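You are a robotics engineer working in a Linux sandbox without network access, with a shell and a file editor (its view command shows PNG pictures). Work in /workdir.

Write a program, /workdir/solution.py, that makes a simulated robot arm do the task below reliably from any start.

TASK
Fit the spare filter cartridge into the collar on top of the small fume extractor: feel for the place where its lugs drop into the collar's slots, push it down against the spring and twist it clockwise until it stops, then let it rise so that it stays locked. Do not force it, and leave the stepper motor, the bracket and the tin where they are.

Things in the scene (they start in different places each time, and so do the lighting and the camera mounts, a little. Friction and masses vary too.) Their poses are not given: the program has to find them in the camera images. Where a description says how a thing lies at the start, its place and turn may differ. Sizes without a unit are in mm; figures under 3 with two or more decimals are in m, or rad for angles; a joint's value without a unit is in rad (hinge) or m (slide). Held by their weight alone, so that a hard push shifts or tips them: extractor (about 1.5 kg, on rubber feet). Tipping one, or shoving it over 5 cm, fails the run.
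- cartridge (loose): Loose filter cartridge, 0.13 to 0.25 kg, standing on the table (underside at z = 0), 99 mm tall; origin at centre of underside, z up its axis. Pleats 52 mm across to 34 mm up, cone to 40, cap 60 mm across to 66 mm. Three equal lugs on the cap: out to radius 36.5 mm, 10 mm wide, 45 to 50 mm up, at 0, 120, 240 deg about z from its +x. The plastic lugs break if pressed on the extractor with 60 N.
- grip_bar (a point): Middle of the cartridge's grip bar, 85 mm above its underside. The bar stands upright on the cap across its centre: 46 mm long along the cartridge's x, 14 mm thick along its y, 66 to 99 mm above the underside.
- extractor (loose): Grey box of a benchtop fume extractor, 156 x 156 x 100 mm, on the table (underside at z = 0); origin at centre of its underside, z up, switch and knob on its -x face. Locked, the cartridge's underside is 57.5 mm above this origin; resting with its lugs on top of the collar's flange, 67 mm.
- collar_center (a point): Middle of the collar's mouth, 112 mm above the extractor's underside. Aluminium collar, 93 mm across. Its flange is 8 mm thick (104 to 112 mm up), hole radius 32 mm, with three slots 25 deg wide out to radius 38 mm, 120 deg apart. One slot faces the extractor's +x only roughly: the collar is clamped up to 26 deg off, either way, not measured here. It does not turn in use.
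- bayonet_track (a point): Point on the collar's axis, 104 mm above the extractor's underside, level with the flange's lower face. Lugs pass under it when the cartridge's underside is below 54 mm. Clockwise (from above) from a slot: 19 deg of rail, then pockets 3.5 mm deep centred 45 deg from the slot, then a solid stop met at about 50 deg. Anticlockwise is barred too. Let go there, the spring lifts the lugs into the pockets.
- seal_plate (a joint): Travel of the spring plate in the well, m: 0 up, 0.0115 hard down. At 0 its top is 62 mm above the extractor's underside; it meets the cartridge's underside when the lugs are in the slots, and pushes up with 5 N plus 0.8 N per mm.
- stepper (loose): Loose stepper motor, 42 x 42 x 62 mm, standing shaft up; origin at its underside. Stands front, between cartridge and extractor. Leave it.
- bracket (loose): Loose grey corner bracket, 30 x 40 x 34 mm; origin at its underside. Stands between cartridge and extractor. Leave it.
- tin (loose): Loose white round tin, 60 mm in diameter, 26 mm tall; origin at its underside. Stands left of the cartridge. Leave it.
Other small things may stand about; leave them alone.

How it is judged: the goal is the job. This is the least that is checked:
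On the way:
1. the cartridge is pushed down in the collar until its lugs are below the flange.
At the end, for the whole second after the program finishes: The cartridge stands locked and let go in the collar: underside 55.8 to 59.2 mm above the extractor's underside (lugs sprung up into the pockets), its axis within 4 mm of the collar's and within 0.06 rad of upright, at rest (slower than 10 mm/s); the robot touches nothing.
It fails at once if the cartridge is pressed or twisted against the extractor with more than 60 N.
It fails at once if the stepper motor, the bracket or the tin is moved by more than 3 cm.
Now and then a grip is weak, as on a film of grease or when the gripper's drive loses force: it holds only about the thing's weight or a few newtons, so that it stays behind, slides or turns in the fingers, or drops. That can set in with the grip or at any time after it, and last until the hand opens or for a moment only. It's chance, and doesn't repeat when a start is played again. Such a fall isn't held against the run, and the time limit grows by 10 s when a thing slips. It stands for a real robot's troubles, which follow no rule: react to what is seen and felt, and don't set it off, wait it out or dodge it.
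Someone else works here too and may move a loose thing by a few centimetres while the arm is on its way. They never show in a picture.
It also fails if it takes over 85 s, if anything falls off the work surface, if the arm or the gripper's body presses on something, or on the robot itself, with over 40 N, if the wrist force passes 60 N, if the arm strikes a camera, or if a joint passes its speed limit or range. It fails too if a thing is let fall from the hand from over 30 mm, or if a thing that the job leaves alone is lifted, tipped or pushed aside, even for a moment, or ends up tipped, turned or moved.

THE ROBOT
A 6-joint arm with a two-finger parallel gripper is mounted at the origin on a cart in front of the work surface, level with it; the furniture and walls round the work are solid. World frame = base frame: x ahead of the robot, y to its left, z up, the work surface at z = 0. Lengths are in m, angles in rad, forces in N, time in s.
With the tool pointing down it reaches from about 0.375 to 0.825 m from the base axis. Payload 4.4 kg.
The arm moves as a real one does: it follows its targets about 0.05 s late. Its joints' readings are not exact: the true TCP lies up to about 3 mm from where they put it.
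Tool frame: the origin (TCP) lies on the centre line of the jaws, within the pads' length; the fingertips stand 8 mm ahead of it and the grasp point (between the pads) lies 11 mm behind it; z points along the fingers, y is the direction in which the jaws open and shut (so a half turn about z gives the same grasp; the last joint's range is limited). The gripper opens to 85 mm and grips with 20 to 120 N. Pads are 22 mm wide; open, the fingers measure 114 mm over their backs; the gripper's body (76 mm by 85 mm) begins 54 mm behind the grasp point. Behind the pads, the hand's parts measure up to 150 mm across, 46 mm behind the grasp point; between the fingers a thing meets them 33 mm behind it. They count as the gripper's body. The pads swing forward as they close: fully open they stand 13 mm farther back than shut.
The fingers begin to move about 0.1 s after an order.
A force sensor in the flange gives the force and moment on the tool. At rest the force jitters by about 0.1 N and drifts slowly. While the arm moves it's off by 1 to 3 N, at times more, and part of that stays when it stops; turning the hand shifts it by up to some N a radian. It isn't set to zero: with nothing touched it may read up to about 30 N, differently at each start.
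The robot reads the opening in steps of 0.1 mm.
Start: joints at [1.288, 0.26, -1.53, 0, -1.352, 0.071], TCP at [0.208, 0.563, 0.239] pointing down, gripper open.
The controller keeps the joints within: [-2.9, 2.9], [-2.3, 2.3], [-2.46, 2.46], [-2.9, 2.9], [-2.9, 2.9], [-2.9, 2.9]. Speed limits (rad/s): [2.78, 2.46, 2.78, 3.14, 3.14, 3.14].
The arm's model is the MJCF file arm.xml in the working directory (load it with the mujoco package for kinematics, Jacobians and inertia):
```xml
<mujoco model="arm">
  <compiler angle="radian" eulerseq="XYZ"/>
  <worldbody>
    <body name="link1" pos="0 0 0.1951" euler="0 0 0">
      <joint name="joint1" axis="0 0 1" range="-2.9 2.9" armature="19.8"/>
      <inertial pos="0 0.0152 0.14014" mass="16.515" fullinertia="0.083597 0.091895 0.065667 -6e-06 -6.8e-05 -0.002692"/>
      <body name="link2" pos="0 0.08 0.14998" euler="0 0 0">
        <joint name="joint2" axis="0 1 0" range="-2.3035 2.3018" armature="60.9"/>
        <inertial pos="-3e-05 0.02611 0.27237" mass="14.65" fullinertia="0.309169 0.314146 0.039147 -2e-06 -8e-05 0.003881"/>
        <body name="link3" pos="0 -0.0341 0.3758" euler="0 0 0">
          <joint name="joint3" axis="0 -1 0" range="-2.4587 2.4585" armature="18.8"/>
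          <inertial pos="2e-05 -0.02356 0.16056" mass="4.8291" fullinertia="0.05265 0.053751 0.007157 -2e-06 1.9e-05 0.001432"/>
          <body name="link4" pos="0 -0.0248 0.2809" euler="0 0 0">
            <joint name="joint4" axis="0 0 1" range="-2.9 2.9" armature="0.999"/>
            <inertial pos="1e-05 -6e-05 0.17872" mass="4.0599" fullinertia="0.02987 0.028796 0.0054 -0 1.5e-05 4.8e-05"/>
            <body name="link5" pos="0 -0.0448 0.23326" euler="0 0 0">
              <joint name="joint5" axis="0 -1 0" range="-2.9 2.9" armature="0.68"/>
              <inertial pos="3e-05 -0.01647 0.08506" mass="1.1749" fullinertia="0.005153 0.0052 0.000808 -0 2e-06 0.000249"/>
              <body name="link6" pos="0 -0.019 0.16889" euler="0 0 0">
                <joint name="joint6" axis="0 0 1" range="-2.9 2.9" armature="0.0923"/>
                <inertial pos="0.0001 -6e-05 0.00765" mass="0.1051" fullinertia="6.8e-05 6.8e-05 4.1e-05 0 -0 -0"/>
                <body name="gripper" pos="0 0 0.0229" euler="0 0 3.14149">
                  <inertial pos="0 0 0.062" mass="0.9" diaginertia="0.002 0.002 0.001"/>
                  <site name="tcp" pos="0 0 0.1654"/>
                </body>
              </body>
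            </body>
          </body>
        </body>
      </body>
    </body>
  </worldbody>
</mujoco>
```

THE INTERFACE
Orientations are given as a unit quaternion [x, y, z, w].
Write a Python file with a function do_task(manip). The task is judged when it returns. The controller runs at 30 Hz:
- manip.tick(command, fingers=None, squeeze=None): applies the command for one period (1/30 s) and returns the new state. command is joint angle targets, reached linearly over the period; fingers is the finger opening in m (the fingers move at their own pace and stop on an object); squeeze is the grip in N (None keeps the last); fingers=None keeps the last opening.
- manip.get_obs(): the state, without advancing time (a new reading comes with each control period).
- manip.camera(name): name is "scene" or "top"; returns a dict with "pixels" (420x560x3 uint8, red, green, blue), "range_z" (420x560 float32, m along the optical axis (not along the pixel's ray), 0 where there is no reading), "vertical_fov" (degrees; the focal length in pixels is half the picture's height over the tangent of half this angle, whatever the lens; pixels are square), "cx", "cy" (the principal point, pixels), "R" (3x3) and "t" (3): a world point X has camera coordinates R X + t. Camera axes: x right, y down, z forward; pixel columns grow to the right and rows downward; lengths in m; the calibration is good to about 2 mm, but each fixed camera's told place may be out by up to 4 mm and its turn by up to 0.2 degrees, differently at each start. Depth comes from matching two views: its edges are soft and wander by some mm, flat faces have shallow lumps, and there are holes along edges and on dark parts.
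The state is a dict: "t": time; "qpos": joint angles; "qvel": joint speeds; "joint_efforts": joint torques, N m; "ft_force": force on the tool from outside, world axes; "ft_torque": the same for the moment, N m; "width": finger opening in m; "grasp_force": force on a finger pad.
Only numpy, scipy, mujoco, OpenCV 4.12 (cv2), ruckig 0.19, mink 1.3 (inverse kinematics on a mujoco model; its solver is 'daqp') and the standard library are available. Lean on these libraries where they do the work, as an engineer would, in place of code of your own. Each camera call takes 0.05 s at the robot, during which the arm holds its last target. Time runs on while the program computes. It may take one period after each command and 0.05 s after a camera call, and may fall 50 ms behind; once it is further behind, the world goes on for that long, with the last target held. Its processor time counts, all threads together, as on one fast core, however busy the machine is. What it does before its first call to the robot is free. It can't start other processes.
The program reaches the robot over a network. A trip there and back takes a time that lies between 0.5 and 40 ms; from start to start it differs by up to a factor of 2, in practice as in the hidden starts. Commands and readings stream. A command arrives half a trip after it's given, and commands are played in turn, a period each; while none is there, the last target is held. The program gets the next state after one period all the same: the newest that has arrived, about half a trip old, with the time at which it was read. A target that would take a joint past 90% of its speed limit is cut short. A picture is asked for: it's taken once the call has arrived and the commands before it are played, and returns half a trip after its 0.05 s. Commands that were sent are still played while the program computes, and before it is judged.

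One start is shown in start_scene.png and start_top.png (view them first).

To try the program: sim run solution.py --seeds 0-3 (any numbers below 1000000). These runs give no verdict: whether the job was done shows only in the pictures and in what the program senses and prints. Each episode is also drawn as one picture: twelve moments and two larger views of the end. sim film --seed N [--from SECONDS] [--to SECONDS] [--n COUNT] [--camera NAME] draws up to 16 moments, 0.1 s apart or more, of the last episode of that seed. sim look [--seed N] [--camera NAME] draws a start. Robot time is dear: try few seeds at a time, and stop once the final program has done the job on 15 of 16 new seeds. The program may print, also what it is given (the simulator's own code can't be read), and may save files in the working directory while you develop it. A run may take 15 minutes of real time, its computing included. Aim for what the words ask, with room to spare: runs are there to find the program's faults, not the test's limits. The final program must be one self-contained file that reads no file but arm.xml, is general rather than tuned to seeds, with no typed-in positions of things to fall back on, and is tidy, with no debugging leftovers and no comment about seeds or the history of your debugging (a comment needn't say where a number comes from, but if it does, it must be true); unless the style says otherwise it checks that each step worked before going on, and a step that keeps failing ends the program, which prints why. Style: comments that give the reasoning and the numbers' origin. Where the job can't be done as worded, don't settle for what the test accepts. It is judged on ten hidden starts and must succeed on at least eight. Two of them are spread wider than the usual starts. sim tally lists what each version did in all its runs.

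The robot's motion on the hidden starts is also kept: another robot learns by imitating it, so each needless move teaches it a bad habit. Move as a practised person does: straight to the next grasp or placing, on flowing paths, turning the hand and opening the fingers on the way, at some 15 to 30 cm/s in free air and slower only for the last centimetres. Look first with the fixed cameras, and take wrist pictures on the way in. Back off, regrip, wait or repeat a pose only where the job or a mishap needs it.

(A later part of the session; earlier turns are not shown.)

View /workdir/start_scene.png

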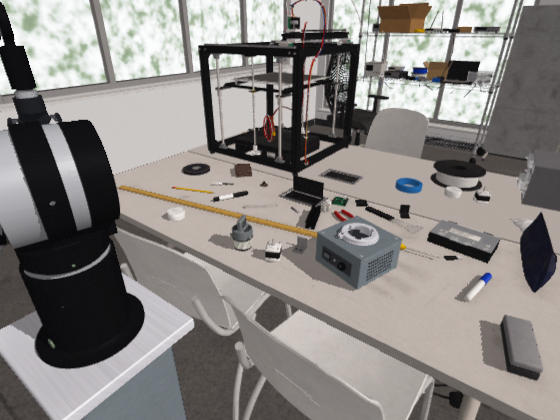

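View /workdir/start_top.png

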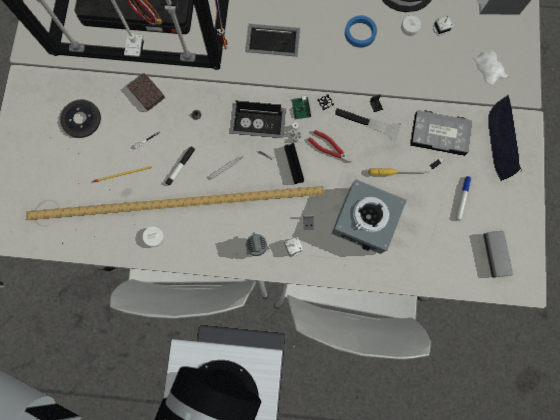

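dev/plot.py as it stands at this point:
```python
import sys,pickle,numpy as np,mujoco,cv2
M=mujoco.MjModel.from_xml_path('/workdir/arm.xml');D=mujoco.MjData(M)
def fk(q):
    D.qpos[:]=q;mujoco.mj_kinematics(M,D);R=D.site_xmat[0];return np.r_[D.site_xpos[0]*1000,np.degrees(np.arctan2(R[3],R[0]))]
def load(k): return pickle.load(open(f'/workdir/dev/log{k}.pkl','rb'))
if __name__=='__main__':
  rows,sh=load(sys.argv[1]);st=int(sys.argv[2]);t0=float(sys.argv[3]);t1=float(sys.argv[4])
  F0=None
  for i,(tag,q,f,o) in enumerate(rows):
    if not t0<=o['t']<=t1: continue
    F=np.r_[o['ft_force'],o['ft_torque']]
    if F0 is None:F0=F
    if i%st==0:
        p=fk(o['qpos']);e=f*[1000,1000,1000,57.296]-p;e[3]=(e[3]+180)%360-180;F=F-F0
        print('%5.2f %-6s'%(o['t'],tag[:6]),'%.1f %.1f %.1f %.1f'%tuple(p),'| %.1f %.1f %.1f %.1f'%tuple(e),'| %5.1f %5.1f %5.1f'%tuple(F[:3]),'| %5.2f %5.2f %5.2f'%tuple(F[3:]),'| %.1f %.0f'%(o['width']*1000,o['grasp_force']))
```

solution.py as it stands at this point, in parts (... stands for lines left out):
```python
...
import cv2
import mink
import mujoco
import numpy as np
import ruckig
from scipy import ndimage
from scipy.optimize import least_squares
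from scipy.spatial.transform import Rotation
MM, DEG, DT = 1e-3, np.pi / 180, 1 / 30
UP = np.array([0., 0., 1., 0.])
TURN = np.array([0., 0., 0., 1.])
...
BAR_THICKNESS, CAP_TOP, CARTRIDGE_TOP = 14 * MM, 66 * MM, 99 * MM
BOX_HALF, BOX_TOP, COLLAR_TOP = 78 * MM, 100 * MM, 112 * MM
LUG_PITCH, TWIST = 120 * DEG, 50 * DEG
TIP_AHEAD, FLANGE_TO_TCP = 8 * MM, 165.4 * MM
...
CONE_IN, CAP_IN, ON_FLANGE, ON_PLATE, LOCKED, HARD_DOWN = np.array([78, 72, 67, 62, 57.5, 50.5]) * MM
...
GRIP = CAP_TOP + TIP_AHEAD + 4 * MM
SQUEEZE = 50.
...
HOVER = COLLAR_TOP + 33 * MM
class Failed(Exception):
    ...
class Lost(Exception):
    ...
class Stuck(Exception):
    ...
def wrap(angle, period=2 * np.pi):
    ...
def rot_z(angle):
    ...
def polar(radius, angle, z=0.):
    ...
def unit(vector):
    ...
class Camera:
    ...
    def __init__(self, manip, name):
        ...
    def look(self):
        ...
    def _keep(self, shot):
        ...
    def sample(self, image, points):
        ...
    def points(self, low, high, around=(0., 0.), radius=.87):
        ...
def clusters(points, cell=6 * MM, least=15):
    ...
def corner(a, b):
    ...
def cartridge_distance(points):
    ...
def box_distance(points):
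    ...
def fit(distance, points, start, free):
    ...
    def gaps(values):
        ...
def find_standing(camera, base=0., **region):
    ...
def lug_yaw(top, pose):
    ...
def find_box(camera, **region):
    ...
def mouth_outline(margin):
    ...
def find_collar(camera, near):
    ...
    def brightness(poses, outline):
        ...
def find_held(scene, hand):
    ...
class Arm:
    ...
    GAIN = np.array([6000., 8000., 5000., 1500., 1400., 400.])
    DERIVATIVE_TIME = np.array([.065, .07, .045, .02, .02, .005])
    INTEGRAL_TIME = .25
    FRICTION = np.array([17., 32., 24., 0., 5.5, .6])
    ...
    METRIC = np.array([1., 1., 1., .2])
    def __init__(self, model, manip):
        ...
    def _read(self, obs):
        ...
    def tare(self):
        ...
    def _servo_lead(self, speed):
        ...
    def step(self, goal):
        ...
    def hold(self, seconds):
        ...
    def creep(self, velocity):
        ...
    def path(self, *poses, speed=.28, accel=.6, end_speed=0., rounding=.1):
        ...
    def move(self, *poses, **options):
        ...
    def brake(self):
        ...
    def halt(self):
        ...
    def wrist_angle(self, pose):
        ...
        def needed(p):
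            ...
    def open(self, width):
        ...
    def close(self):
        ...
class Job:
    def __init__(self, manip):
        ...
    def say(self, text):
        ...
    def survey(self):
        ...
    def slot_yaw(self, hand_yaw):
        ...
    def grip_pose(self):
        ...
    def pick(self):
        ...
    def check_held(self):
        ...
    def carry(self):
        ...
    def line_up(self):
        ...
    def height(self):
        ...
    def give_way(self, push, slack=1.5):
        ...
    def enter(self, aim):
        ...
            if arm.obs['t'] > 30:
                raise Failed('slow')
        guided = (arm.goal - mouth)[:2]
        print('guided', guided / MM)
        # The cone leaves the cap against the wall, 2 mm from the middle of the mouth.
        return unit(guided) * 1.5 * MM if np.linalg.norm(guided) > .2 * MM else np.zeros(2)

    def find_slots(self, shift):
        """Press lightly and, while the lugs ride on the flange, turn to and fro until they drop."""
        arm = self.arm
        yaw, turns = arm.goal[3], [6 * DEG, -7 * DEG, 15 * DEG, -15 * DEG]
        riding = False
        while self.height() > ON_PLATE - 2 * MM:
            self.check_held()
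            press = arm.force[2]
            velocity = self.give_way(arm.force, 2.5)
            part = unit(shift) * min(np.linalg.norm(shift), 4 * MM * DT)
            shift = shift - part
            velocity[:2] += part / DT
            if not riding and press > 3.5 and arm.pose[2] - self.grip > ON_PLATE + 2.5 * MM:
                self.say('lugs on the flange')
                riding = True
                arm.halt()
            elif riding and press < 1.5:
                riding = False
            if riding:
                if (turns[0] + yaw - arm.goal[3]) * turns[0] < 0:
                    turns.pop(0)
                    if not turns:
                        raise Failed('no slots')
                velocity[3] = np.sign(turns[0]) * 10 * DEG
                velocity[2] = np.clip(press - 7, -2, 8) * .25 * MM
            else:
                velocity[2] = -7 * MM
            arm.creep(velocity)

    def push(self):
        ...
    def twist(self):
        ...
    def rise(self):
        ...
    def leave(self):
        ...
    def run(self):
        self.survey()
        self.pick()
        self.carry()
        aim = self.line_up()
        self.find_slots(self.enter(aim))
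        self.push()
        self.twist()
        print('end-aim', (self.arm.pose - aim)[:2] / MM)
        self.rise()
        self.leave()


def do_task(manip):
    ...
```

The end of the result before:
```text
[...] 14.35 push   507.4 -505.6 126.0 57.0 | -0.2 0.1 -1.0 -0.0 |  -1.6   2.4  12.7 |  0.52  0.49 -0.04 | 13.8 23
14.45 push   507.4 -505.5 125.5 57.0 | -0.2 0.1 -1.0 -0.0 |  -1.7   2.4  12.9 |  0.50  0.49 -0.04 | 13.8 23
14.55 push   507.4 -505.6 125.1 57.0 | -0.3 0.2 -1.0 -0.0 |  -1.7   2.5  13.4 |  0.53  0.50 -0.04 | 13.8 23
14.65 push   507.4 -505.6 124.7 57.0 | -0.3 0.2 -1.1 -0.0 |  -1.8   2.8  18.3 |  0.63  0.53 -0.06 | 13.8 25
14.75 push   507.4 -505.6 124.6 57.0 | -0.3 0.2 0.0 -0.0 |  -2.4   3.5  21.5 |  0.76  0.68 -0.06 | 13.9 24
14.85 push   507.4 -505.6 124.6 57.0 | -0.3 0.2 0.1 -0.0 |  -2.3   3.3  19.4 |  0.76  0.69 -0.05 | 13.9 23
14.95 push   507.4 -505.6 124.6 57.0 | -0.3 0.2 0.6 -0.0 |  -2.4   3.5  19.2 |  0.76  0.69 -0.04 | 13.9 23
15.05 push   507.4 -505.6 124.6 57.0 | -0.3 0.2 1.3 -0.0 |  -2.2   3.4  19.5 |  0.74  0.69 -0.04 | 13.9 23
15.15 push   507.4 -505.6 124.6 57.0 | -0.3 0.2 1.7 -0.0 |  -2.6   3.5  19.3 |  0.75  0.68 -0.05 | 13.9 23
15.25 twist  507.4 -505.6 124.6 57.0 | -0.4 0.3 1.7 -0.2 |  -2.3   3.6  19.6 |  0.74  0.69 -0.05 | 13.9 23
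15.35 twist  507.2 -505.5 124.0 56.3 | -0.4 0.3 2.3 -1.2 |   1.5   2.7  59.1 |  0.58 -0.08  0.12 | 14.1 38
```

```bash
cd /workdir; cat > dev/j.py <<'E'
import sys;sys.path.insert(0,'dev')
from plot import *
np.set_printoptions(precision=1,suppress=True,linewidth=250,formatter={'float':lambda x:'%6.1f'%x})
rows,sh=load(sys.argv[1])
for tag,q,g,o in rows:
    if float(sys.argv[2])<o['t']<float(sys.argv[3]):
        D.qpos[:]=o['qpos'];D.qvel[:]=0;mujoco.mj_forward(M,D);j=[0,1,2,4]
        print('%.2f'%o['t'],tag[:5],(q-o['qpos'])[j]*1000,o['qvel'][j]*1000,(o['joint_efforts']-D.qfrc_bias)[j],'%.1f'%o['ft_force'][2])
E
python dev/j.py 105043 13.3 14.2;echo; python dev/j.py 105043 4.7 5.2
```

```text
13.32 push [  -0.3    0.8   -0.9    0.9] [  -0.6    3.7   -3.7    7.6] [  18.0   44.0  -30.9    7.5] 7.7
13.35 push [  -0.2    0.8   -1.0    1.0] [  -0.1    3.5   -3.9    7.7] [  17.9   43.9  -31.0    7.5] 7.8
13.38 push [  -0.2    0.8   -0.9    1.0] [   0.8    3.6   -4.2    8.6] [  17.8   43.6  -31.2    7.5] 7.9
13.42 push [  -0.2    0.8   -1.0    1.0] [   0.1    4.3   -3.8    8.1] [  17.8   44.5  -30.8    7.5] 8.0
13.45 push [  -0.2    0.8   -1.1    1.0] [  -0.8    0.4   -0.9    5.5] [  17.7   43.7  -31.4    7.5] 12.6
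13.48 push [  -0.2    0.9   -1.2    1.1] [  -0.4    0.5    0.1    3.5] [  17.6   45.7  -32.7    7.8] 17.7
13.52 push [  -0.2   -5.8    5.6   -6.5] [   0.4    0.0    0.7    2.4] [  17.5   47.4  -33.7    8.1] 18.2
13.55 push [  -0.2   -3.6    5.3   -7.0] [  -0.4   -0.7   -0.0    0.9] [  17.9  -33.9    4.7    1.6] 17.9
13.58 push [  -0.2   -4.7    6.4   -7.2] [  -0.2   -0.7    0.1   -0.4] [  17.6   -3.1    5.4   -1.7] 14.5
13.62 push [  -0.2   -5.3    6.7   -6.8] [   0.5   -0.8    0.3    1.1] [  17.5   -4.2    7.0   -2.7] 14.9
13.65 push [  -0.2   -5.6    6.5   -6.3] [  -0.4   -0.0    0.9   -0.1] [  17.6   -9.6    7.2   -2.6] 15.2
13.68 push [  -0.2   -5.6    6.1   -5.8] [   0.4    0.4    0.0   -0.9] [  17.6  -10.1    5.0   -2.1] 15.0
13.72 push [  -0.2   -5.6    5.6   -5.5] [  -0.3   -0.1    0.5    0.8] [  17.6   -8.6    2.1   -1.5] 15.0
13.75 push [  -0.2   -5.3    5.0   -5.3] [  -0.5   -0.1   -0.5    0.9] [  17.6   -6.1   -1.0   -1.0] 15.2
13.78 push [  -0.2   -5.0    4.5   -5.2] [   0.3   -0.2   -0.4    0.9] [  17.6   -2.6   -3.9   -0.7] 15.1
13.82 push [  -0.2   -4.7    4.0   -5.2] [   0.0   -0.3   -0.2   -0.5] [  17.6    1.1   -6.7   -0.5] 15.1
13.85 push [  -0.2   -4.3    3.6   -5.2] [   0.2   -0.3    0.1    0.4] [  17.6    4.9   -9.1   -0.4] 15.0
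13.88 push [  -0.2   -3.9    3.2   -5.2] [  -0.1   -0.7   -0.1    0.0] [  17.6    8.5  -11.2   -0.3] 15.1
13.92 push [  -0.2   -3.5    2.8   -5.1] [   0.6   -0.5   -0.6   -0.4] [  17.6   12.0  -13.1   -0.3] 15.2
13.95 push [  -0.2   -3.1    2.5   -5.0] [   0.2   -0.4   -0.5    0.1] [  17.6   15.5  -14.8   -0.3] 15.2
13.98 push [  -0.2   -2.8    2.2   -4.9] [  -0.4   -0.1    0.2    0.4] [  17.6   18.5  -16.4   -0.1] 15.3
14.02 push [  -0.2   -2.6    2.0   -4.7] [   0.3   -0.0    0.7   -0.5] [  17.6   20.4  -17.5    0.0] 14.9
14.05 twist [  -2.2   -3.1   -2.9    0.4] [  -0.1    0.4   -0.3   -0.4] [  17.6   21.4  -18.3    0.2] 15.1
14.08 twist [  -3.4   -3.0   -5.3    2.0] [  -0.1   -0.1   -2.2    1.5] [  -0.5   14.0  -44.7    4.9] 15.6
14.12 twist [  -4.0   -2.9   -6.0    2.1] [   0.4   -4.6  -20.2    3.3] [ -10.4   13.9  -51.1    8.3] 29.0
14.15 twist [  -4.2   -2.1   -4.9    0.7] [  -0.4   -4.7  -22.8   36.5] [ -12.5   15.1  -49.6    7.0] 57.0

4.71 carry [  -0.0   -3.0    0.2   -5.2] [  -0.5    0.6   -0.1    0.3] [  20.3   23.0  -24.2    5.7] -6.3
4.74 carry [  -0.0   -5.0    4.5   -7.0] [  -0.0   -0.3    0.1    0.2] [  20.3   -6.4  -24.0    1.1] -6.3
4.78 carry [  -0.0   -7.1    6.9   -7.9] [  -0.4    0.3    0.1   -0.3] [  20.3  -31.9    0.3   -3.0] -6.1
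4.81 carry [  -0.0   -9.4    8.3   -8.9] [   0.9   -3.7   -1.3    0.3] [  20.4  -52.3   17.3   -5.8] -6.4
4.84 carry [   0.0  -11.7    9.2  -10.6] [  -0.8  -17.6    1.3  -20.0] [  20.5  -67.2   26.7   -8.1] -6.6
4.88 carry [   0.0  -14.2    9.9  -11.8] [  -0.5  -38.4   -0.5  -79.2] [  20.5  -79.5   34.0   -7.4] -6.4
4.91 carry [   0.0  -16.6   10.6  -13.0] [  -0.9  -64.7   14.0 -106.6] [  20.6  -90.4   37.5   -6.9] -7.0
4.94 carry [   0.0  -18.5   11.0  -14.9] [  -0.2  -95.1   29.8 -128.6] [  20.7  -99.0   39.1   -7.1] -7.0
4.97 carry [   0.0  -19.9   11.1  -17.3] [   0.3 -128.1   46.2 -163.6] [  20.7 -102.1   39.5   -7.4] -6.7
5.01 carry [   0.0  -20.9   11.2  -19.8] [   0.2 -160.6   62.4 -205.2] [  20.7 -100.8   39.2   -7.5] -6.8
5.04 carry [   0.0  -21.5   11.4  -22.4] [   0.2 -190.7   77.6 -249.2] [  20.8  -97.3   38.8   -7.6] -6.8
5.08 carry [   0.0  -21.9   11.7  -25.0] [   0.5 -218.3   92.6 -290.2] [  20.8  -93.0   38.9   -7.7] -7.2
5.11 carry [   0.0  -22.2   12.2  -27.7] [  -0.5 -242.6  106.0 -330.6] [  20.8  -84.9   37.8   -7.6] -6.7
5.14 carry [   0.0  -22.4   13.2  -30.6] [  -0.1 -261.6  116.1 -364.0] [  20.7  -76.1   37.2   -7.8] -6.2
5.17 carry [   0.0  -22.6   14.6  -33.7] [  -0.2 -276.4  128.7 -404.7] [  20.7  -70.8   38.6   -8.0] -6.6
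```

```bash
cd /workdir; cat > dev/id4.py <<'E'
import sys;sys.path.insert(0,'dev')
from plot import *
from scipy.signal import lfilter
np.set_printoptions(precision=1,suppress=True,linewidth=250,formatter={'float':lambda x:'%6.1f'%x})
rows,sh=load(sys.argv[1])
t=np.array([r[3]['t'] for r in rows]);qc=np.array([r[1] for r in rows]);q=np.array([r[3]['qpos'] for r in rows]);qv=np.array([r[3]['qvel'] for r in rows]);ef=np.array([r[3]['joint_efforts'] for r in rows]);F=np.array([r[3]['ft_force'] for r in rows])
G=[]
for a,b in zip(q,qv):
    D.qpos[:]=a;D.qvel[:]=0;mujoco.mj_forward(M,D);G.append(D.qfrc_bias.copy())
G=np.array(G);h=.001;tt=np.arange(t[0],t[-1],h);d,T=.04,.035;E=[];II=[]
for j,kp,kd in((0,6000,400),(1,8000,550),(2,5000,230),(4,1400,25)):
    r=np.interp(tt-d,t,qc[:,j]);a=np.exp(-h/T);r=lfilter([1-a],[1,-a],r-r[0])+r[0]
    e=np.interp(t,tt,r)-q[:,j];ed=np.interp(t,tt,np.gradient(r,h))-qv[:,j]
    II.append((ef-G)[:,j]-kp*e-kd*ed);E.append(e*1000)
E=np.array(E).T;II=np.array(II).T
for i in range(0,len(t),3):print('%5.2f'%t[i],rows[i][0][:5],E[i],II[i],F[i]-F[0],qv[i,:3]*1000)
E
python dev/id4.py 105043
```

```text
 0.23 pick [   1.0   -4.0   -6.0    4.0] [  -6.3   12.8   43.0   -5.6] [   0.0    0.0    0.0] [  -0.4    0.2    0.5]
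 0.33 pick [  -0.6   -2.3   -5.9    4.1] [  -3.0  -23.7    3.1    0.9] [   0.2    0.4    0.1] [   0.2   -7.8   -0.4]
 0.42 pick [  -3.3   -4.6   -7.6    2.9] [  -8.0  -37.0   -9.3    3.0] [  -0.2    1.2    0.6] [ -42.6  -62.0  -62.1]
 0.53 pick [  -3.8   -6.4   -8.0    1.5] [ -17.2  -57.5  -27.2    4.6] [  -0.4    2.1    0.8] [-115.7 -168.5 -222.4]
 0.62 pick [  -2.8   -4.6   -4.3    0.8] [ -27.1  -78.3  -43.0    5.5] [  -0.3    1.8   -0.0] [-195.3 -269.2 -350.9]
 0.72 pick [  -2.0   -1.9   -1.5    0.7] [ -29.6  -80.4  -46.1    5.6] [  -0.6    0.7   -2.1] [-269.8 -339.3 -424.2]
 0.82 pick [  -1.6    0.3   -0.5    0.6] [ -30.9  -81.1  -47.2    5.7] [  -0.5    0.8   -0.3] [-343.0 -383.5 -475.7]
 0.93 pick [  -0.8    2.9    1.0    0.6] [ -31.5  -81.4  -46.9    5.7] [  -1.2    0.7   -0.9] [-391.0 -391.5 -481.9]
 1.02 pick [  -0.2    4.5    2.2    0.7] [ -32.6  -83.4  -47.3    5.6] [  -0.8    0.1    0.2] [-421.9 -382.3 -458.3]
 1.12 pick [   0.0    5.3    2.7    0.7] [ -33.4  -83.4  -46.9    5.5] [  -0.6    0.4   -0.4] [-452.1 -369.3 -424.4]
 1.23 pick [   0.2    6.2    3.1    0.8] [ -34.2  -82.5  -46.2    5.5] [  -1.2    0.5    0.4] [-478.9 -343.8 -381.5]
 1.32 pick [   0.3    7.2    3.3    0.8] [ -34.6  -82.0  -45.6    5.4] [   0.3    0.6    1.0] [-503.7 -307.1 -338.1]
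 1.43 pick [   0.3    7.8    3.4    0.8] [ -34.8  -81.2  -44.9    5.4] [   2.1    1.3   -0.6] [-527.4 -264.5 -296.5]
 1.52 pick [   0.4    8.0    3.4    0.8] [ -35.2  -80.8  -44.1    5.4] [   0.0    0.3    0.7] [-550.4 -221.8 -255.1]
 1.62 pick [   0.4    8.2    3.6    0.8] [ -35.9  -79.9  -43.4    5.4] [  -1.1    1.4   -0.7] [-572.7 -179.1 -213.5]
 1.73 pick [   0.5    8.3    3.7    0.8] [ -36.1  -78.3  -42.7    5.4] [  -1.6   -0.0    0.0] [-591.6 -134.0 -170.7]
 1.82 pick [   0.6    8.5    3.9    0.8] [ -36.6  -77.5  -42.1    5.4] [   0.1    1.2    1.8] [-608.0  -88.6 -127.5]
 1.93 pick [   0.8    8.7    4.0    0.8] [ -36.5  -75.8  -41.4    5.4] [   0.7    0.1    0.8] [-619.2  -39.7  -83.7]
 2.02 pick [   0.9   11.1    4.1    0.8] [ -36.7  -70.6  -40.0    5.5] [  -0.8    0.1   -0.5] [-627.1    1.9  -37.2]
 2.12 pick [   1.0   15.2    7.4    0.8] [ -37.0  -70.8  -36.8    5.5] [  -1.1    1.8    0.4] [-629.6   47.1   -0.8]
 2.23 pick [   1.2   16.5   13.3    0.8] [ -36.7  -71.9  -38.7    5.5] [   1.9    1.4   -0.1] [-626.7   91.1   18.9]
 2.33 pick [   1.3   17.0   15.1    0.8] [ -36.8  -71.2  -39.4    5.5] [  -0.1    0.2    0.7] [-619.8  135.7   69.3]
 2.42 pick [   1.5   17.9   15.0    0.9] [ -36.4  -68.3  -40.0    5.7] [  -0.8   -0.7    0.5] [-605.2  193.0  105.4]
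 2.52 pick [   1.9   19.0   14.2    0.9] [ -35.7  -67.1  -39.6    6.0] [  -1.2    1.2    1.9] [-577.9  265.0  119.6]
 2.62 pick [   3.3   18.7   12.7    0.8] [ -32.3  -67.7  -40.5    6.5] [  -0.3    0.4    2.1] [-496.9  326.9   94.4]
 2.73 pick [   6.0   15.1    9.4    0.4] [ -28.2  -70.9  -45.3    6.8] [   0.0   -2.4    1.2] [-313.2  329.5   -6.8]
 2.83 pick [   7.1    9.4    1.9   -0.1] [ -28.5  -73.5  -42.7    6.9] [  -0.4   -1.0    0.6] [-107.9  242.1  -56.9]
 2.92 pick [   4.1    7.5    2.8   -0.4] [ -20.3  -48.1  -37.1    6.9] [  -1.4   -0.5    0.2] [ -13.5  162.8  -54.6]
 3.02 pick [   0.7    6.2    3.1   -0.5] [ -12.9  -25.6  -32.0    6.6] [  -0.3   -0.7    0.4] [  -0.3  122.8   -7.4]
 3.12 pick [   0.2    3.6    1.5   -0.1] [  -9.8   -9.5  -27.3    6.3] [  -0.6   -0.3    0.5] [  -0.2   72.9    0.7]
 3.31 pick [   1.2    2.3    0.6    0.2] [  -5.4    8.3  -23.7    6.3] [  -0.6    0.1    0.1] [   0.9    3.2   -0.5]
 3.41 pick [   2.6    4.0   -0.3    0.2] [  -1.6   17.3  -23.6    6.7] [  -0.4   -0.3    0.8] [   0.8   24.0    0.1]
 3.51 pick [   3.2    4.8   -1.9   -0.1] [   4.0   32.9  -26.1    7.3] [  -1.1    0.2    0.8] [  -0.6   70.6  -31.5]
 3.61 pick [   2.7    3.7   -1.3   -0.5] [  10.3   48.3  -29.7    8.0] [  -0.4   -0.0   -0.5] [  12.9  122.8  -67.8]
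 3.71 pick [   1.4    1.0    0.2   -1.0] [  15.3   58.2  -31.8    8.5] [  -0.6   -0.0   -0.2] [  11.2  152.1  -74.4]
 3.81 pick [   0.6   -1.8    1.1   -1.3] [  18.3   59.9  -31.6    8.6] [  -0.7   -0.2   -0.0] [   5.8  152.6  -62.7]
 3.91 pick [   0.2   -4.0    1.3   -1.4] [  19.7   53.1  -29.9    8.3] [  -1.7   -0.1    0.1] [   2.3  123.0  -44.7]
 4.01 pick [   0.1   -5.1    1.2   -1.1] [  20.3   39.8  -27.5    7.6] [  -1.2    0.4   -0.7] [   1.0   65.1  -22.5]
 4.11 pick [   0.1   -3.6    0.6   -0.6] [  20.4   27.8  -25.7    7.0] [  -0.3    0.3   -0.3] [   0.1   16.0   -6.6]
 4.21 pick [   0.0   -0.5    0.0   -0.2] [  20.6   21.8  -24.9    6.8] [  -0.6   -0.1   -0.0] [   0.3    0.7   -0.2]
 4.31 pick [  -0.0    1.4   -0.3   -0.1] [  20.7   21.5  -25.1    6.6] [  -0.5   -0.1   -0.1] [   0.3    4.0   -0.7]
 4.41 pick [  -0.0    1.3   -0.2   -0.2] [  20.7   25.5  -25.5    6.5] [  -1.0    0.0    0.2] [   0.0    4.6   -0.8]
 4.51 pick [  -0.0    0.7   -0.0   -0.2] [  20.6   27.9  -25.3    6.4] [  -0.8   -0.1   -0.2] [   0.2   -0.2    0.9]
 4.61 pick [  -0.0   -0.2    0.2   -0.3] [  21.3   29.4  -25.2    6.0] [   1.2   -0.0   -2.2] [   2.0    0.8    1.6]
 4.71 carry [  -0.0   -0.5    0.2   -0.3] [  20.3   28.5  -25.2    6.1] [  -0.9   -0.4   -1.5] [  -0.5    0.6   -0.1]
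 4.81 carry [  -0.0   -4.6    3.8   -6.1] [  20.8   15.0  -19.4    3.9] [  -1.0   -0.1   -1.6] [   0.9   -3.7   -1.3]
 4.91 carry [   0.0   -8.7    8.6   -5.7] [  20.1   -7.2   -8.9    0.1] [  -1.2   -0.4   -2.2] [  -0.9  -64.7   14.0]
 5.01 carry [   0.0   -9.2    7.7   -3.3] [  20.5  -37.7    6.4   -3.4] [  -1.2   -0.3   -2.0] [   0.2 -160.6   62.4]
 5.11 carry [   0.0   -5.9    4.9   -1.4] [  20.4  -61.2   18.8   -6.0] [  -0.4    0.0   -1.9] [  -0.5 -242.6  106.0]
 5.21 carry [   0.0   -2.3    3.9   -1.0] [  20.5  -64.4   20.9   -6.8] [  -0.1    0.2   -2.3] [  -0.1 -289.6  143.6]
 5.31 carry [  -4.0    0.3    4.5   -0.5] [  14.1  -64.9   22.0   -7.3] [  -1.4    0.3   -1.9] [ -13.3 -306.9  204.4]
 5.41 carry [  -8.7    3.1    4.2   -0.1] [  15.7  -63.7   22.3   -7.4] [  -1.6   -0.1   -3.1] [-126.3 -288.5  256.3]
 5.51 carry [ -11.1    6.1    2.7    0.1] [  14.7  -62.4   22.2   -7.0] [  -0.4    0.9   -0.8] [-282.0 -232.1  266.4]
 5.61 carry [ -11.7    9.3    0.8    0.1] [  14.1  -59.8   21.6   -6.1] [  -0.6    1.6   -1.2] [-441.0 -136.8  228.9]
 5.71 carry [ -10.2   11.4    0.0   -0.4] [  13.9  -56.5   21.8   -5.3] [  -1.3   -0.0   -2.5] [-528.2  -20.2  175.4]
 5.81 carry [  -8.4   15.1    0.5   -0.9] [  12.5  -55.1   21.5   -4.6] [  -1.2   -0.1   -1.4] [-560.5   54.7  140.2]
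 5.91 carry [  -7.4   15.8    2.1    3.9] [  11.7  -56.3   22.1   -4.0] [  -1.5    1.6   -2.1] [-567.4  116.5  145.5]
 6.01 carry [  -6.7   15.7    3.1    4.7] [  11.9  -54.7   21.9   -4.5] [  -0.7    0.2   -0.7] [-560.9  166.7  179.0]
 6.11 carry [  -6.3   15.8    3.4    4.0] [  11.6  -53.4   22.2   -4.5] [  -0.7    1.8   -1.3] [-546.5  219.7  212.7]
 6.21 carry [  -6.1   15.4    3.8    1.9] [  11.8  -52.5   22.9   -5.2] [  -0.8    0.9   -0.5] [-526.9  265.7  253.8]
 6.31 carry [  -6.0   14.8    4.0   -1.2] [  12.2  -51.6   23.3   -4.4] [  -0.4    0.1   -2.1] [-505.6  300.8  296.0]
 6.41 carry [  -6.0   14.3    4.1   -1.2] [  12.4  -49.9   23.9   -4.4] [   0.3    1.4   -0.2] [-484.4  330.3  337.4]
 6.51 carry [  -6.0   14.0    4.1   -1.9] [  12.9  -49.3   24.6   -4.5] [   0.2   -0.3   -1.5] [-462.2  354.7  377.3]
 6.61 carry [  -6.0   13.9    4.2   -1.4] [  13.2  -48.0   25.6   -4.6] [  -0.9    0.5   -2.6] [-440.8  380.1  418.0]
 6.71 carry [  -6.1   13.8    4.3   -1.4] [  13.7  -47.2   26.1   -4.7] [  -2.1   -2.2    0.6] [-419.1  403.7  456.4]
 6.81 carry [  -6.1   13.8    4.4   -1.4] [  14.0  -46.2   26.6   -4.7] [  -0.5    1.2   -3.2] [-398.3  427.5  495.8]
 6.91 carry [  -6.1   13.8    4.5   -1.3] [  14.1  -45.7   27.7   -4.9] [  -1.3    0.3   -2.3] [-378.3  449.4  538.6]
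 7.01 carry [  -6.1   13.6    4.6   -1.3] [  15.0  -45.5   27.6   -5.0] [  -1.2    0.1   -1.9] [-355.5  469.5  576.4]
 7.11 carry [  -5.4   11.4    3.0   -1.3] [  16.4  -48.3   26.9   -5.0] [  -0.7    2.0   -0.7] [-308.6  452.9  570.9]
 7.21 carry [  -4.6    7.8    0.5   -1.2] [  17.6  -50.6   25.6   -5.0] [  -0.8   -0.3   -2.3] [-237.0  381.5  491.0]
 7.31 carry [  -4.4    5.6   -1.1   -1.3] [  18.2  -50.9   24.4   -4.9] [  -0.7   -0.9   -1.0] [-165.6  287.8  374.4]
 7.41 carry [  -4.3    4.4   -2.3   -1.1] [  13.3  -42.6   21.7   -5.2] [  -0.3   -0.9   -0.9] [-102.7  190.5  236.6]
 7.51 carry [  -3.3    3.0   -2.6   -0.7] [   4.4  -29.9   17.5   -5.6] [  -0.2   -0.5   -0.7] [ -53.1   99.5   92.8]
 7.61 carry [  -2.6    3.4   -0.1   -0.4] [  -2.8  -18.2   14.6   -5.9] [  -0.0    0.4   -1.7] [ -20.8   42.3   11.2]
 7.78 enter [  -1.7    3.8    2.3   -0.2] [ -11.4    2.7   18.4   -6.2] [   0.3   -0.0   -1.0] [  -4.3    8.3    3.3]
 7.88 enter [   0.4    3.5   -3.8    5.6] [ -10.8   14.2   14.6   -4.2] [   0.3    0.1   -1.1] [  -0.2    9.8    0.6]
 7.98 enter [   3.4    3.1   -7.5    6.3] [  -8.2   25.1    5.3   -0.8] [   0.3   -0.0   -0.1] [  -0.2   20.9  -12.6]
 8.08 enter [   4.4    2.4   -6.4    3.5] [  -0.0   34.1   -7.7    2.3] [  -0.3    0.4   -0.5] [   8.3   37.8  -52.8]
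 8.18 enter [   3.3    1.0   -3.3    2.0] [   7.5   40.0  -18.1    4.3] [   0.3    0.2   -1.4] [  17.3   46.7  -65.1]
 8.28 enter [   1.8   -0.5   -1.0    1.0] [  13.6   41.4  -23.5    5.4] [  -0.7    0.5   -0.9] [  12.6   43.2  -57.9]
 8.38 enter [   0.8   -1.5    0.1    0.4] [  17.3   39.7  -25.2    6.0] [  -0.1    0.2   -0.7] [   5.1   29.1  -42.1]
 8.48 enter [   0.3   -1.3    0.3    0.2] [  19.2   36.0  -25.2    6.2] [   0.2    0.5   -1.7] [   1.3   14.2  -25.9]
 8.58 enter [   0.2   -0.2   -0.1    0.1] [  19.7   34.2  -25.4    6.4] [  -0.0    0.6   -1.3] [  -0.0   13.2  -23.4]
 8.68 enter [   0.1    0.2   -0.2    0.0] [  20.3   34.3  -26.0    6.6] [  -0.0    0.3   -1.4] [   0.3   15.4  -24.7]
 8.78 enter [   0.0    0.2   -0.0   -0.1] [  20.1   34.7  -26.3    6.6] [   0.2    0.5   -1.5] [  -0.5   14.4  -22.1]
 8.88 enter [  -0.0    0.0    0.0   -0.1] [  20.6   35.4  -26.7    6.7] [  -0.2    0.0   -1.1] [   0.2   13.3  -21.5]
 8.98 enter [  -0.0   -0.0    0.0   -0.2] [  20.5   35.9  -26.9    6.8] [  -0.2    0.4   -1.4] [   0.3   12.6  -21.5]
 9.08 enter [  -0.0    0.3   -0.2   -0.1] [  20.3   36.6  -27.3    6.9] [   0.3   -0.1   -1.3] [  -0.1   15.7  -26.6]
 9.18 enter [  -0.0    0.6   -0.3   -0.2] [  20.5   38.7  -28.4    7.1] [   0.4    0.2   -0.7] [   0.5   25.9  -39.9]
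 9.28 enter [  -0.0    0.3    0.1   -0.4] [  20.0   40.3  -29.0    7.2] [   0.3    0.7   -1.2] [  -0.4   34.0  -46.8]
 9.38 enter [  -0.0   -0.3    0.5   -0.4] [  20.2   41.1  -29.1    7.3] [  -0.8    0.1   -1.3] [  -0.1   34.2  -44.0]
 9.48 enter [  -0.0   -0.5    0.5   -0.5] [  20.2   40.7  -28.8    7.3] [   0.2    0.4   -1.5] [   0.2   33.7  -42.3]
 9.58 enter [  -0.0   -0.9    0.7   -0.5] [  20.0   38.0  -27.8    7.1] [  -0.2    0.9   -0.7] [  -0.2   25.0  -31.7]
 9.68 enter [  -0.0   -0.8    0.6   -0.4] [  20.4   36.4  -26.9    7.0] [   0.4    0.2   -1.1] [   0.8   18.0  -22.0]
 9.78 enter [  -0.0   -0.4    0.3   -0.3] [  20.1   35.1  -26.2    6.9] [  -0.1    0.0   -0.8] [   0.3   13.8  -15.9]
 9.88 enter [  -0.0   -0.1    0.1   -0.2] [  19.8   34.2  -25.9    6.8] [  -0.2    0.1   -1.1] [  -0.3   11.0  -12.4]
 9.98 enter [  -0.0    0.1   -0.0   -0.2] [  19.8   34.8  -25.9    6.7] [  -0.1    0.4   -1.6] [  -0.1   11.7  -11.5]
10.08 enter [  -0.0    0.1    0.0   -0.2] [  19.6   34.8  -26.2    6.7] [   0.6    0.1   -1.1] [  -0.6   10.3  -11.5]
10.18 enter [  -0.0    0.0    0.0   -0.1] [  19.8   35.4  -26.1    6.7] [   0.3    0.4   -0.7] [   0.1    9.7  -10.2]
10.28 enter [  -0.0   -0.0    0.0   -0.1] [  19.7   35.1  -26.3    6.7] [   0.6   -0.2   -1.2] [  -0.1    7.8  -10.2]
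10.38 enter [  -0.0    0.0    0.0   -0.1] [  19.7   35.7  -26.3    6.7] [   0.4    0.0   -1.1] [   0.1    8.2   -9.4]
10.48 enter [  -0.0    0.0    0.0   -0.1] [  19.7   35.9  -26.3    6.7] [   0.5    0.2   -0.8] [   0.2    8.4   -9.2]
10.58 enter [  -0.0   -0.0    0.1   -0.1] [  19.5   36.3  -26.2    6.7] [   0.4    0.5   -1.2] [  -0.2    8.6   -8.0]
10.68 find_ [  -0.0   -0.0    0.1   -0.1] [  19.4   35.9  -26.2    6.6] [   0.0   -0.0   -1.2] [  -0.4    7.7   -7.7]
10.78 find_ [  -0.0   -0.1    0.1   -0.1] [  19.5   35.5  -26.1    6.6] [   0.4    0.7   -1.4] [  -0.0    5.1   -5.7]
10.88 find_ [  -0.0   -0.0    0.0   -0.1] [  19.3   35.7  -26.2    6.6] [   0.7    0.1   -1.1] [  -0.4    5.5   -6.2]
10.98 find_ [  -0.0    0.0    0.0   -0.1] [  19.3   36.0  -25.9    6.6] [   0.4    0.2   -1.1] [  -0.2    6.3   -5.1]
11.08 find_ [  -0.0    0.0    0.0   -0.1] [  19.5   36.0  -26.1    6.6] [  -0.0    0.5   -0.7] [   0.2    6.1   -6.0]
11.18 find_ [  -0.0   -0.0    0.0   -0.1] [  19.5   36.1  -25.9    6.6] [   0.3    0.3   -1.2] [   0.4    6.2   -4.7]
11.28 find_ [  -0.0   -0.0    0.0   -0.1] [  19.0   36.1  -26.1    6.6] [   0.4    0.1   -1.2] [  -0.6    6.0   -5.7]
11.38 find_ [  -0.0   -0.0    0.0   -0.1] [  19.0   36.4  -26.0    6.6] [   0.5    0.1   -1.1] [  -0.2    6.3   -4.9]
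11.48 find_ [  -0.0   -0.0    0.0   -0.1] [  19.1   36.0  -26.1    6.6] [   0.4    0.0   -1.2] [  -0.1    5.8   -5.2]
11.58 find_ [  -0.0   -0.0    0.0   -0.1] [  19.1   35.8  -26.1    6.6] [   0.5    0.2   -1.2] [   0.1    5.6   -5.6]
11.68 find_ [  -0.0   -0.0    0.0   -0.1] [  19.2   36.3  -26.2    6.6] [   0.1   -0.3   -1.5] [   0.4    6.2   -5.6]
11.78 find_ [  -0.0   -0.0    0.0   -0.1] [  18.7   36.3  -26.2    6.6] [   0.4    0.1   -1.7] [  -0.7    6.4   -5.7]
11.88 find_ [  -0.0   -0.0    0.0   -0.1] [  19.0   36.3  -26.2    6.6] [   0.0    0.1   -1.3] [   0.3    6.4   -6.0]
11.98 find_ [  -0.0    0.1   -0.2    0.2] [  18.7   36.3  -26.3    6.6] [  -0.9   -0.3    3.4] [  -0.4    4.2   -3.2]
12.08 find_ [  -0.0    0.3   -0.3    0.2] [  18.6   36.6  -26.7    6.8] [  -1.1    0.1    3.7] [  -0.5    4.2   -5.8]
12.18 push [  -0.0    0.7   -0.4    0.2] [  18.6   38.9  -27.6    7.0] [  -1.5    0.5    4.9] [  -0.4   11.8  -12.3]
12.28 push [  -0.0    0.4   -0.1   -0.1] [  19.0   40.0  -28.0    7.2] [  -1.2    0.3    6.1] [   0.6   14.7  -11.1]
12.38 push [  -0.0    0.1   -0.2   -0.0] [  18.4   40.0  -28.3    7.1] [  -1.5    0.2    7.1] [  -0.6   12.7  -10.2]
12.48 push [  -0.0    0.1   -0.2    0.1] [  18.7   40.1  -28.1    7.1] [  -2.4    0.7    8.7] [  -0.0   11.4  -10.0]
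12.58 push [  -0.0   -0.0   -0.3    0.2] [  18.8   39.8  -28.0    7.1] [  -2.0    1.1    9.2] [   0.2    7.8   -8.7]
12.68 push [  -0.0    0.1   -0.3    0.2] [  18.5   40.1  -27.8    7.1] [  -2.3    1.0   10.3] [  -0.5    6.8   -5.0]
12.78 push [  -0.1    0.2   -0.4    0.2] [  18.7   40.2  -28.1    7.1] [  -2.5    0.9   10.6] [   0.1    5.2   -6.2]
12.88 push [  -2.8    0.3   -0.4    0.1] [  16.1   40.2  -27.7    7.1] [  -1.9    0.7   10.9] [   0.1    4.1   -4.4]
12.98 push [  -4.0    0.4   -0.5    0.2] [  19.2   39.4  -27.8    7.1] [  -1.9    0.6   11.1] [  -0.1    3.8   -3.2]
13.08 push [  -3.3    0.4   -0.5    0.2] [  20.0   39.6  -27.9    7.0] [  -2.3    1.0   11.6] [  -0.5    3.5   -3.9]
13.18 push [  -1.9    0.4   -0.6    0.2] [  21.1   39.5  -27.9    7.1] [  -2.3    0.9   12.0] [   0.7    2.5   -5.0]
13.28 push [  -0.7    0.5   -0.6    0.3] [  19.6   40.2  -27.9    7.1] [  -2.1    1.1   12.3] [   0.0    3.9   -4.6]
13.38 push [  -0.3    0.5   -0.6    0.3] [  19.3   39.8  -27.8    7.0] [  -2.4    1.2   12.7] [   0.8    3.6   -4.2]
13.48 push [  -0.2    0.6   -0.8    0.5] [  18.6   39.0  -27.4    7.0] [  -3.0    1.3   22.4] [  -0.4    0.5    0.1]
13.58 push [  -0.2   -3.3    3.6   -4.5] [  18.7   33.8  -24.4    6.2] [  -3.7    1.6   19.3] [  -0.2   -0.7    0.1]
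13.68 push [  -0.2   -5.0    6.3   -6.6] [  18.9   37.9  -27.8    7.0] [  -3.2    1.8   19.8] [   0.4    0.4    0.0]
13.78 push [  -0.2   -5.5    5.6   -5.6] [  18.9   39.4  -29.0    7.0] [  -3.4    1.8   19.9] [   0.3   -0.2   -0.4]
13.88 push [  -0.2   -4.7    4.2   -5.2] [  18.7   40.0  -28.8    7.0] [  -3.3    1.7   19.9] [  -0.1   -0.7   -0.1]
13.98 push [  -0.2   -3.6    2.9   -5.1] [  18.6   40.5  -28.4    7.0] [  -3.3    1.8   20.1] [  -0.4   -0.1    0.2]
14.08 twist [  -0.7   -2.8    0.9   -3.5] [  16.2   39.1  -30.8    7.7] [  -3.0    1.7   20.3] [  -0.1   -0.1   -2.2]
```

```bash
cd /workdir; cat > dev/h.py <<'E'
import sys;sys.path.insert(0,'dev');sys.path.insert(0,'.')
from plot import *
from solution import *
np.set_printoptions(precision=1,suppress=True,linewidth=250)
class MM_:
    def __init__(s,sh):s.sh=sh
    def camera(s,n):return s.sh
ims=[]
for k in sys.argv[1:]:
    rows,sh=load(k);S=Camera(MM_(sh[1][3]),'scene');row=[]
    for n,tag,o,c in sh[2:4]:
        S._keep(c);p=fk(o['qpos'])/1000
        P=(S.points(p[2]-.1,p[2]+.33,p[:2],.09)-p[:3])*1000
        v=unit(p[:2]-S.eye[:2]);a=P[:,:2]@v;b=P[:,:2]@[v[1],-v[0]]
        im=np.zeros((860,240,3),'u1');col=cv2.applyColorMap(np.clip((a+60)/90*255,0,255).astype('u1'),cv2.COLORMAP_TURBO)[:,0]
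        for x,z,cc in zip(b,P[:,2],col):cv2.circle(im,(int(120+2*x),int(660-2*z)),3,cc.tolist(),-1)
        for z in range(-100,330,50):cv2.putText(im,str(z),(0,660-2*z),0,.4,(255,255,255))
        row.append(im)
        print(k,tag,end=' ')
        for z0 in range(110,300,20):
            m=(P[:,2]>z0)&(P[:,2]<z0+20)&(a<5)&(abs(b)<55)
            f=least_squares(lambda q:np.hypot(a[m]-q[0],b[m]-q[1])-q[2],[0,0,40],loss='soft_l1',f_scale=1.5);print('%d:(%.0f %.0f r%.0f)'%(z0,*f.x),end=' ')
        print()
    ims+=row
cv2.imwrite('dev/a.png',np.hstack(ims))
for k in sys.argv[1:]:
    rows,sh=load(k);E=[]
    for tag,q,g,o in rows:
        if tag=='find_slots':D.qpos[:]=o['qpos'];D.qvel[:]=0;mujoco.mj_forward(M,D);E.append(o['joint_efforts']-D.qfrc_bias)
    print(np.median(E[:20],0))
E
python dev/h.py 94041 105043 91895 99701
```

View /workdir/dev/a.png

```text
94041 pick 110:(-2 6 r34) 130:(-2 1 r37) 150:(-8 1 r30) 170:(-7 1 r21) 190:(-5 -1 r27) 210:(-2 2 r31) 230:(-5 5 r30) 250:(-5 2 r29) 270:(-4 1 r30) 290:(-12 3 r22) 
94041 line_up 110:(-3 2 r34) 130:(1 4 r41) 150:(-6 5 r34) 170:(-8 5 r22) 190:(-1 3 r31) 210:(-4 4 r30) 230:(-3 3 r31) 250:(-2 3 r31) 270:(-2 3 r31) 290:(-12 1 r21) 
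105043 pick 110:(-10 1 r32) 130:(-11 2 r34) 150:(-13 2 r29) 170:(-13 3 r21) 190:(-9 2 r29) 210:(-10 1 r28) 230:(-11 1 r27) 250:(-11 2 r27) 270:(-10 2 r28) 290:(-13 1 r22) 
105043 line_up 110:(-8 1 r34) 130:(-7 3 r36) 150:(-10 2 r32) 170:(-10 2 r22) 190:(-7 3 r29) 210:(-6 2 r30) 230:(-6 2 r30) 250:(-5 1 r30) 270:(-7 1 r29) 290:(-13 -2 r20) 
91895 pick 110:(-11 -1 r33) 130:(-10 -3 r35) 150:(-13 -3 r31) 170:(-12 -3 r22) 190:(-11 -3 r28) 210:(-14 -2 r26) 230:(-13 -4 r25) 250:(-10 -3 r29) 270:(-10 -2 r30) 290:(-14 -6 r22) 
91895 line_up 110:(-8 -4 r36) 130:(-9 -2 r37) 150:(-10 -2 r34) 170:(-13 -2 r21) 190:(-12 -2 r28) 210:(-12 -2 r29) 230:(-10 -2 r30) 250:(-10 -2 r30) 270:(-8 -4 r31) 290:(-18 -3 r20) 
99701 pick 110:(-5 -3 r32) 130:(-5 -3 r36) 150:(-5 -3 r35) 170:(-9 -2 r22) 190:(-8 -1 r28) 210:(-11 -3 r25) 230:(-7 -5 r28) 250:(-6 -3 r29) 270:(-8 -3 r28) 290:(-18 -7 r16) 
99701 line_up 110:(-7 -3 r33) 130:(-7 -2 r35) 150:(-9 -1 r32) 170:(-10 -3 r22) 190:(-7 -3 r29) 210:(-5 -2 r31) 230:(-3 -3 r32) 250:(-5 -3 r31) 270:(-8 -3 r28) 290:(-15 -4 r19) 
[ 15.3  36.2 -26.1  -2.9   6.5   0.7]
[ 19.3  35.8 -26.   -2.9   6.5   0.8]
[ 21.9  35.2 -25.8  -3.    6.5   0.7]
[ -1.6  35.3 -25.6  -2.9   6.5   0.6]
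```

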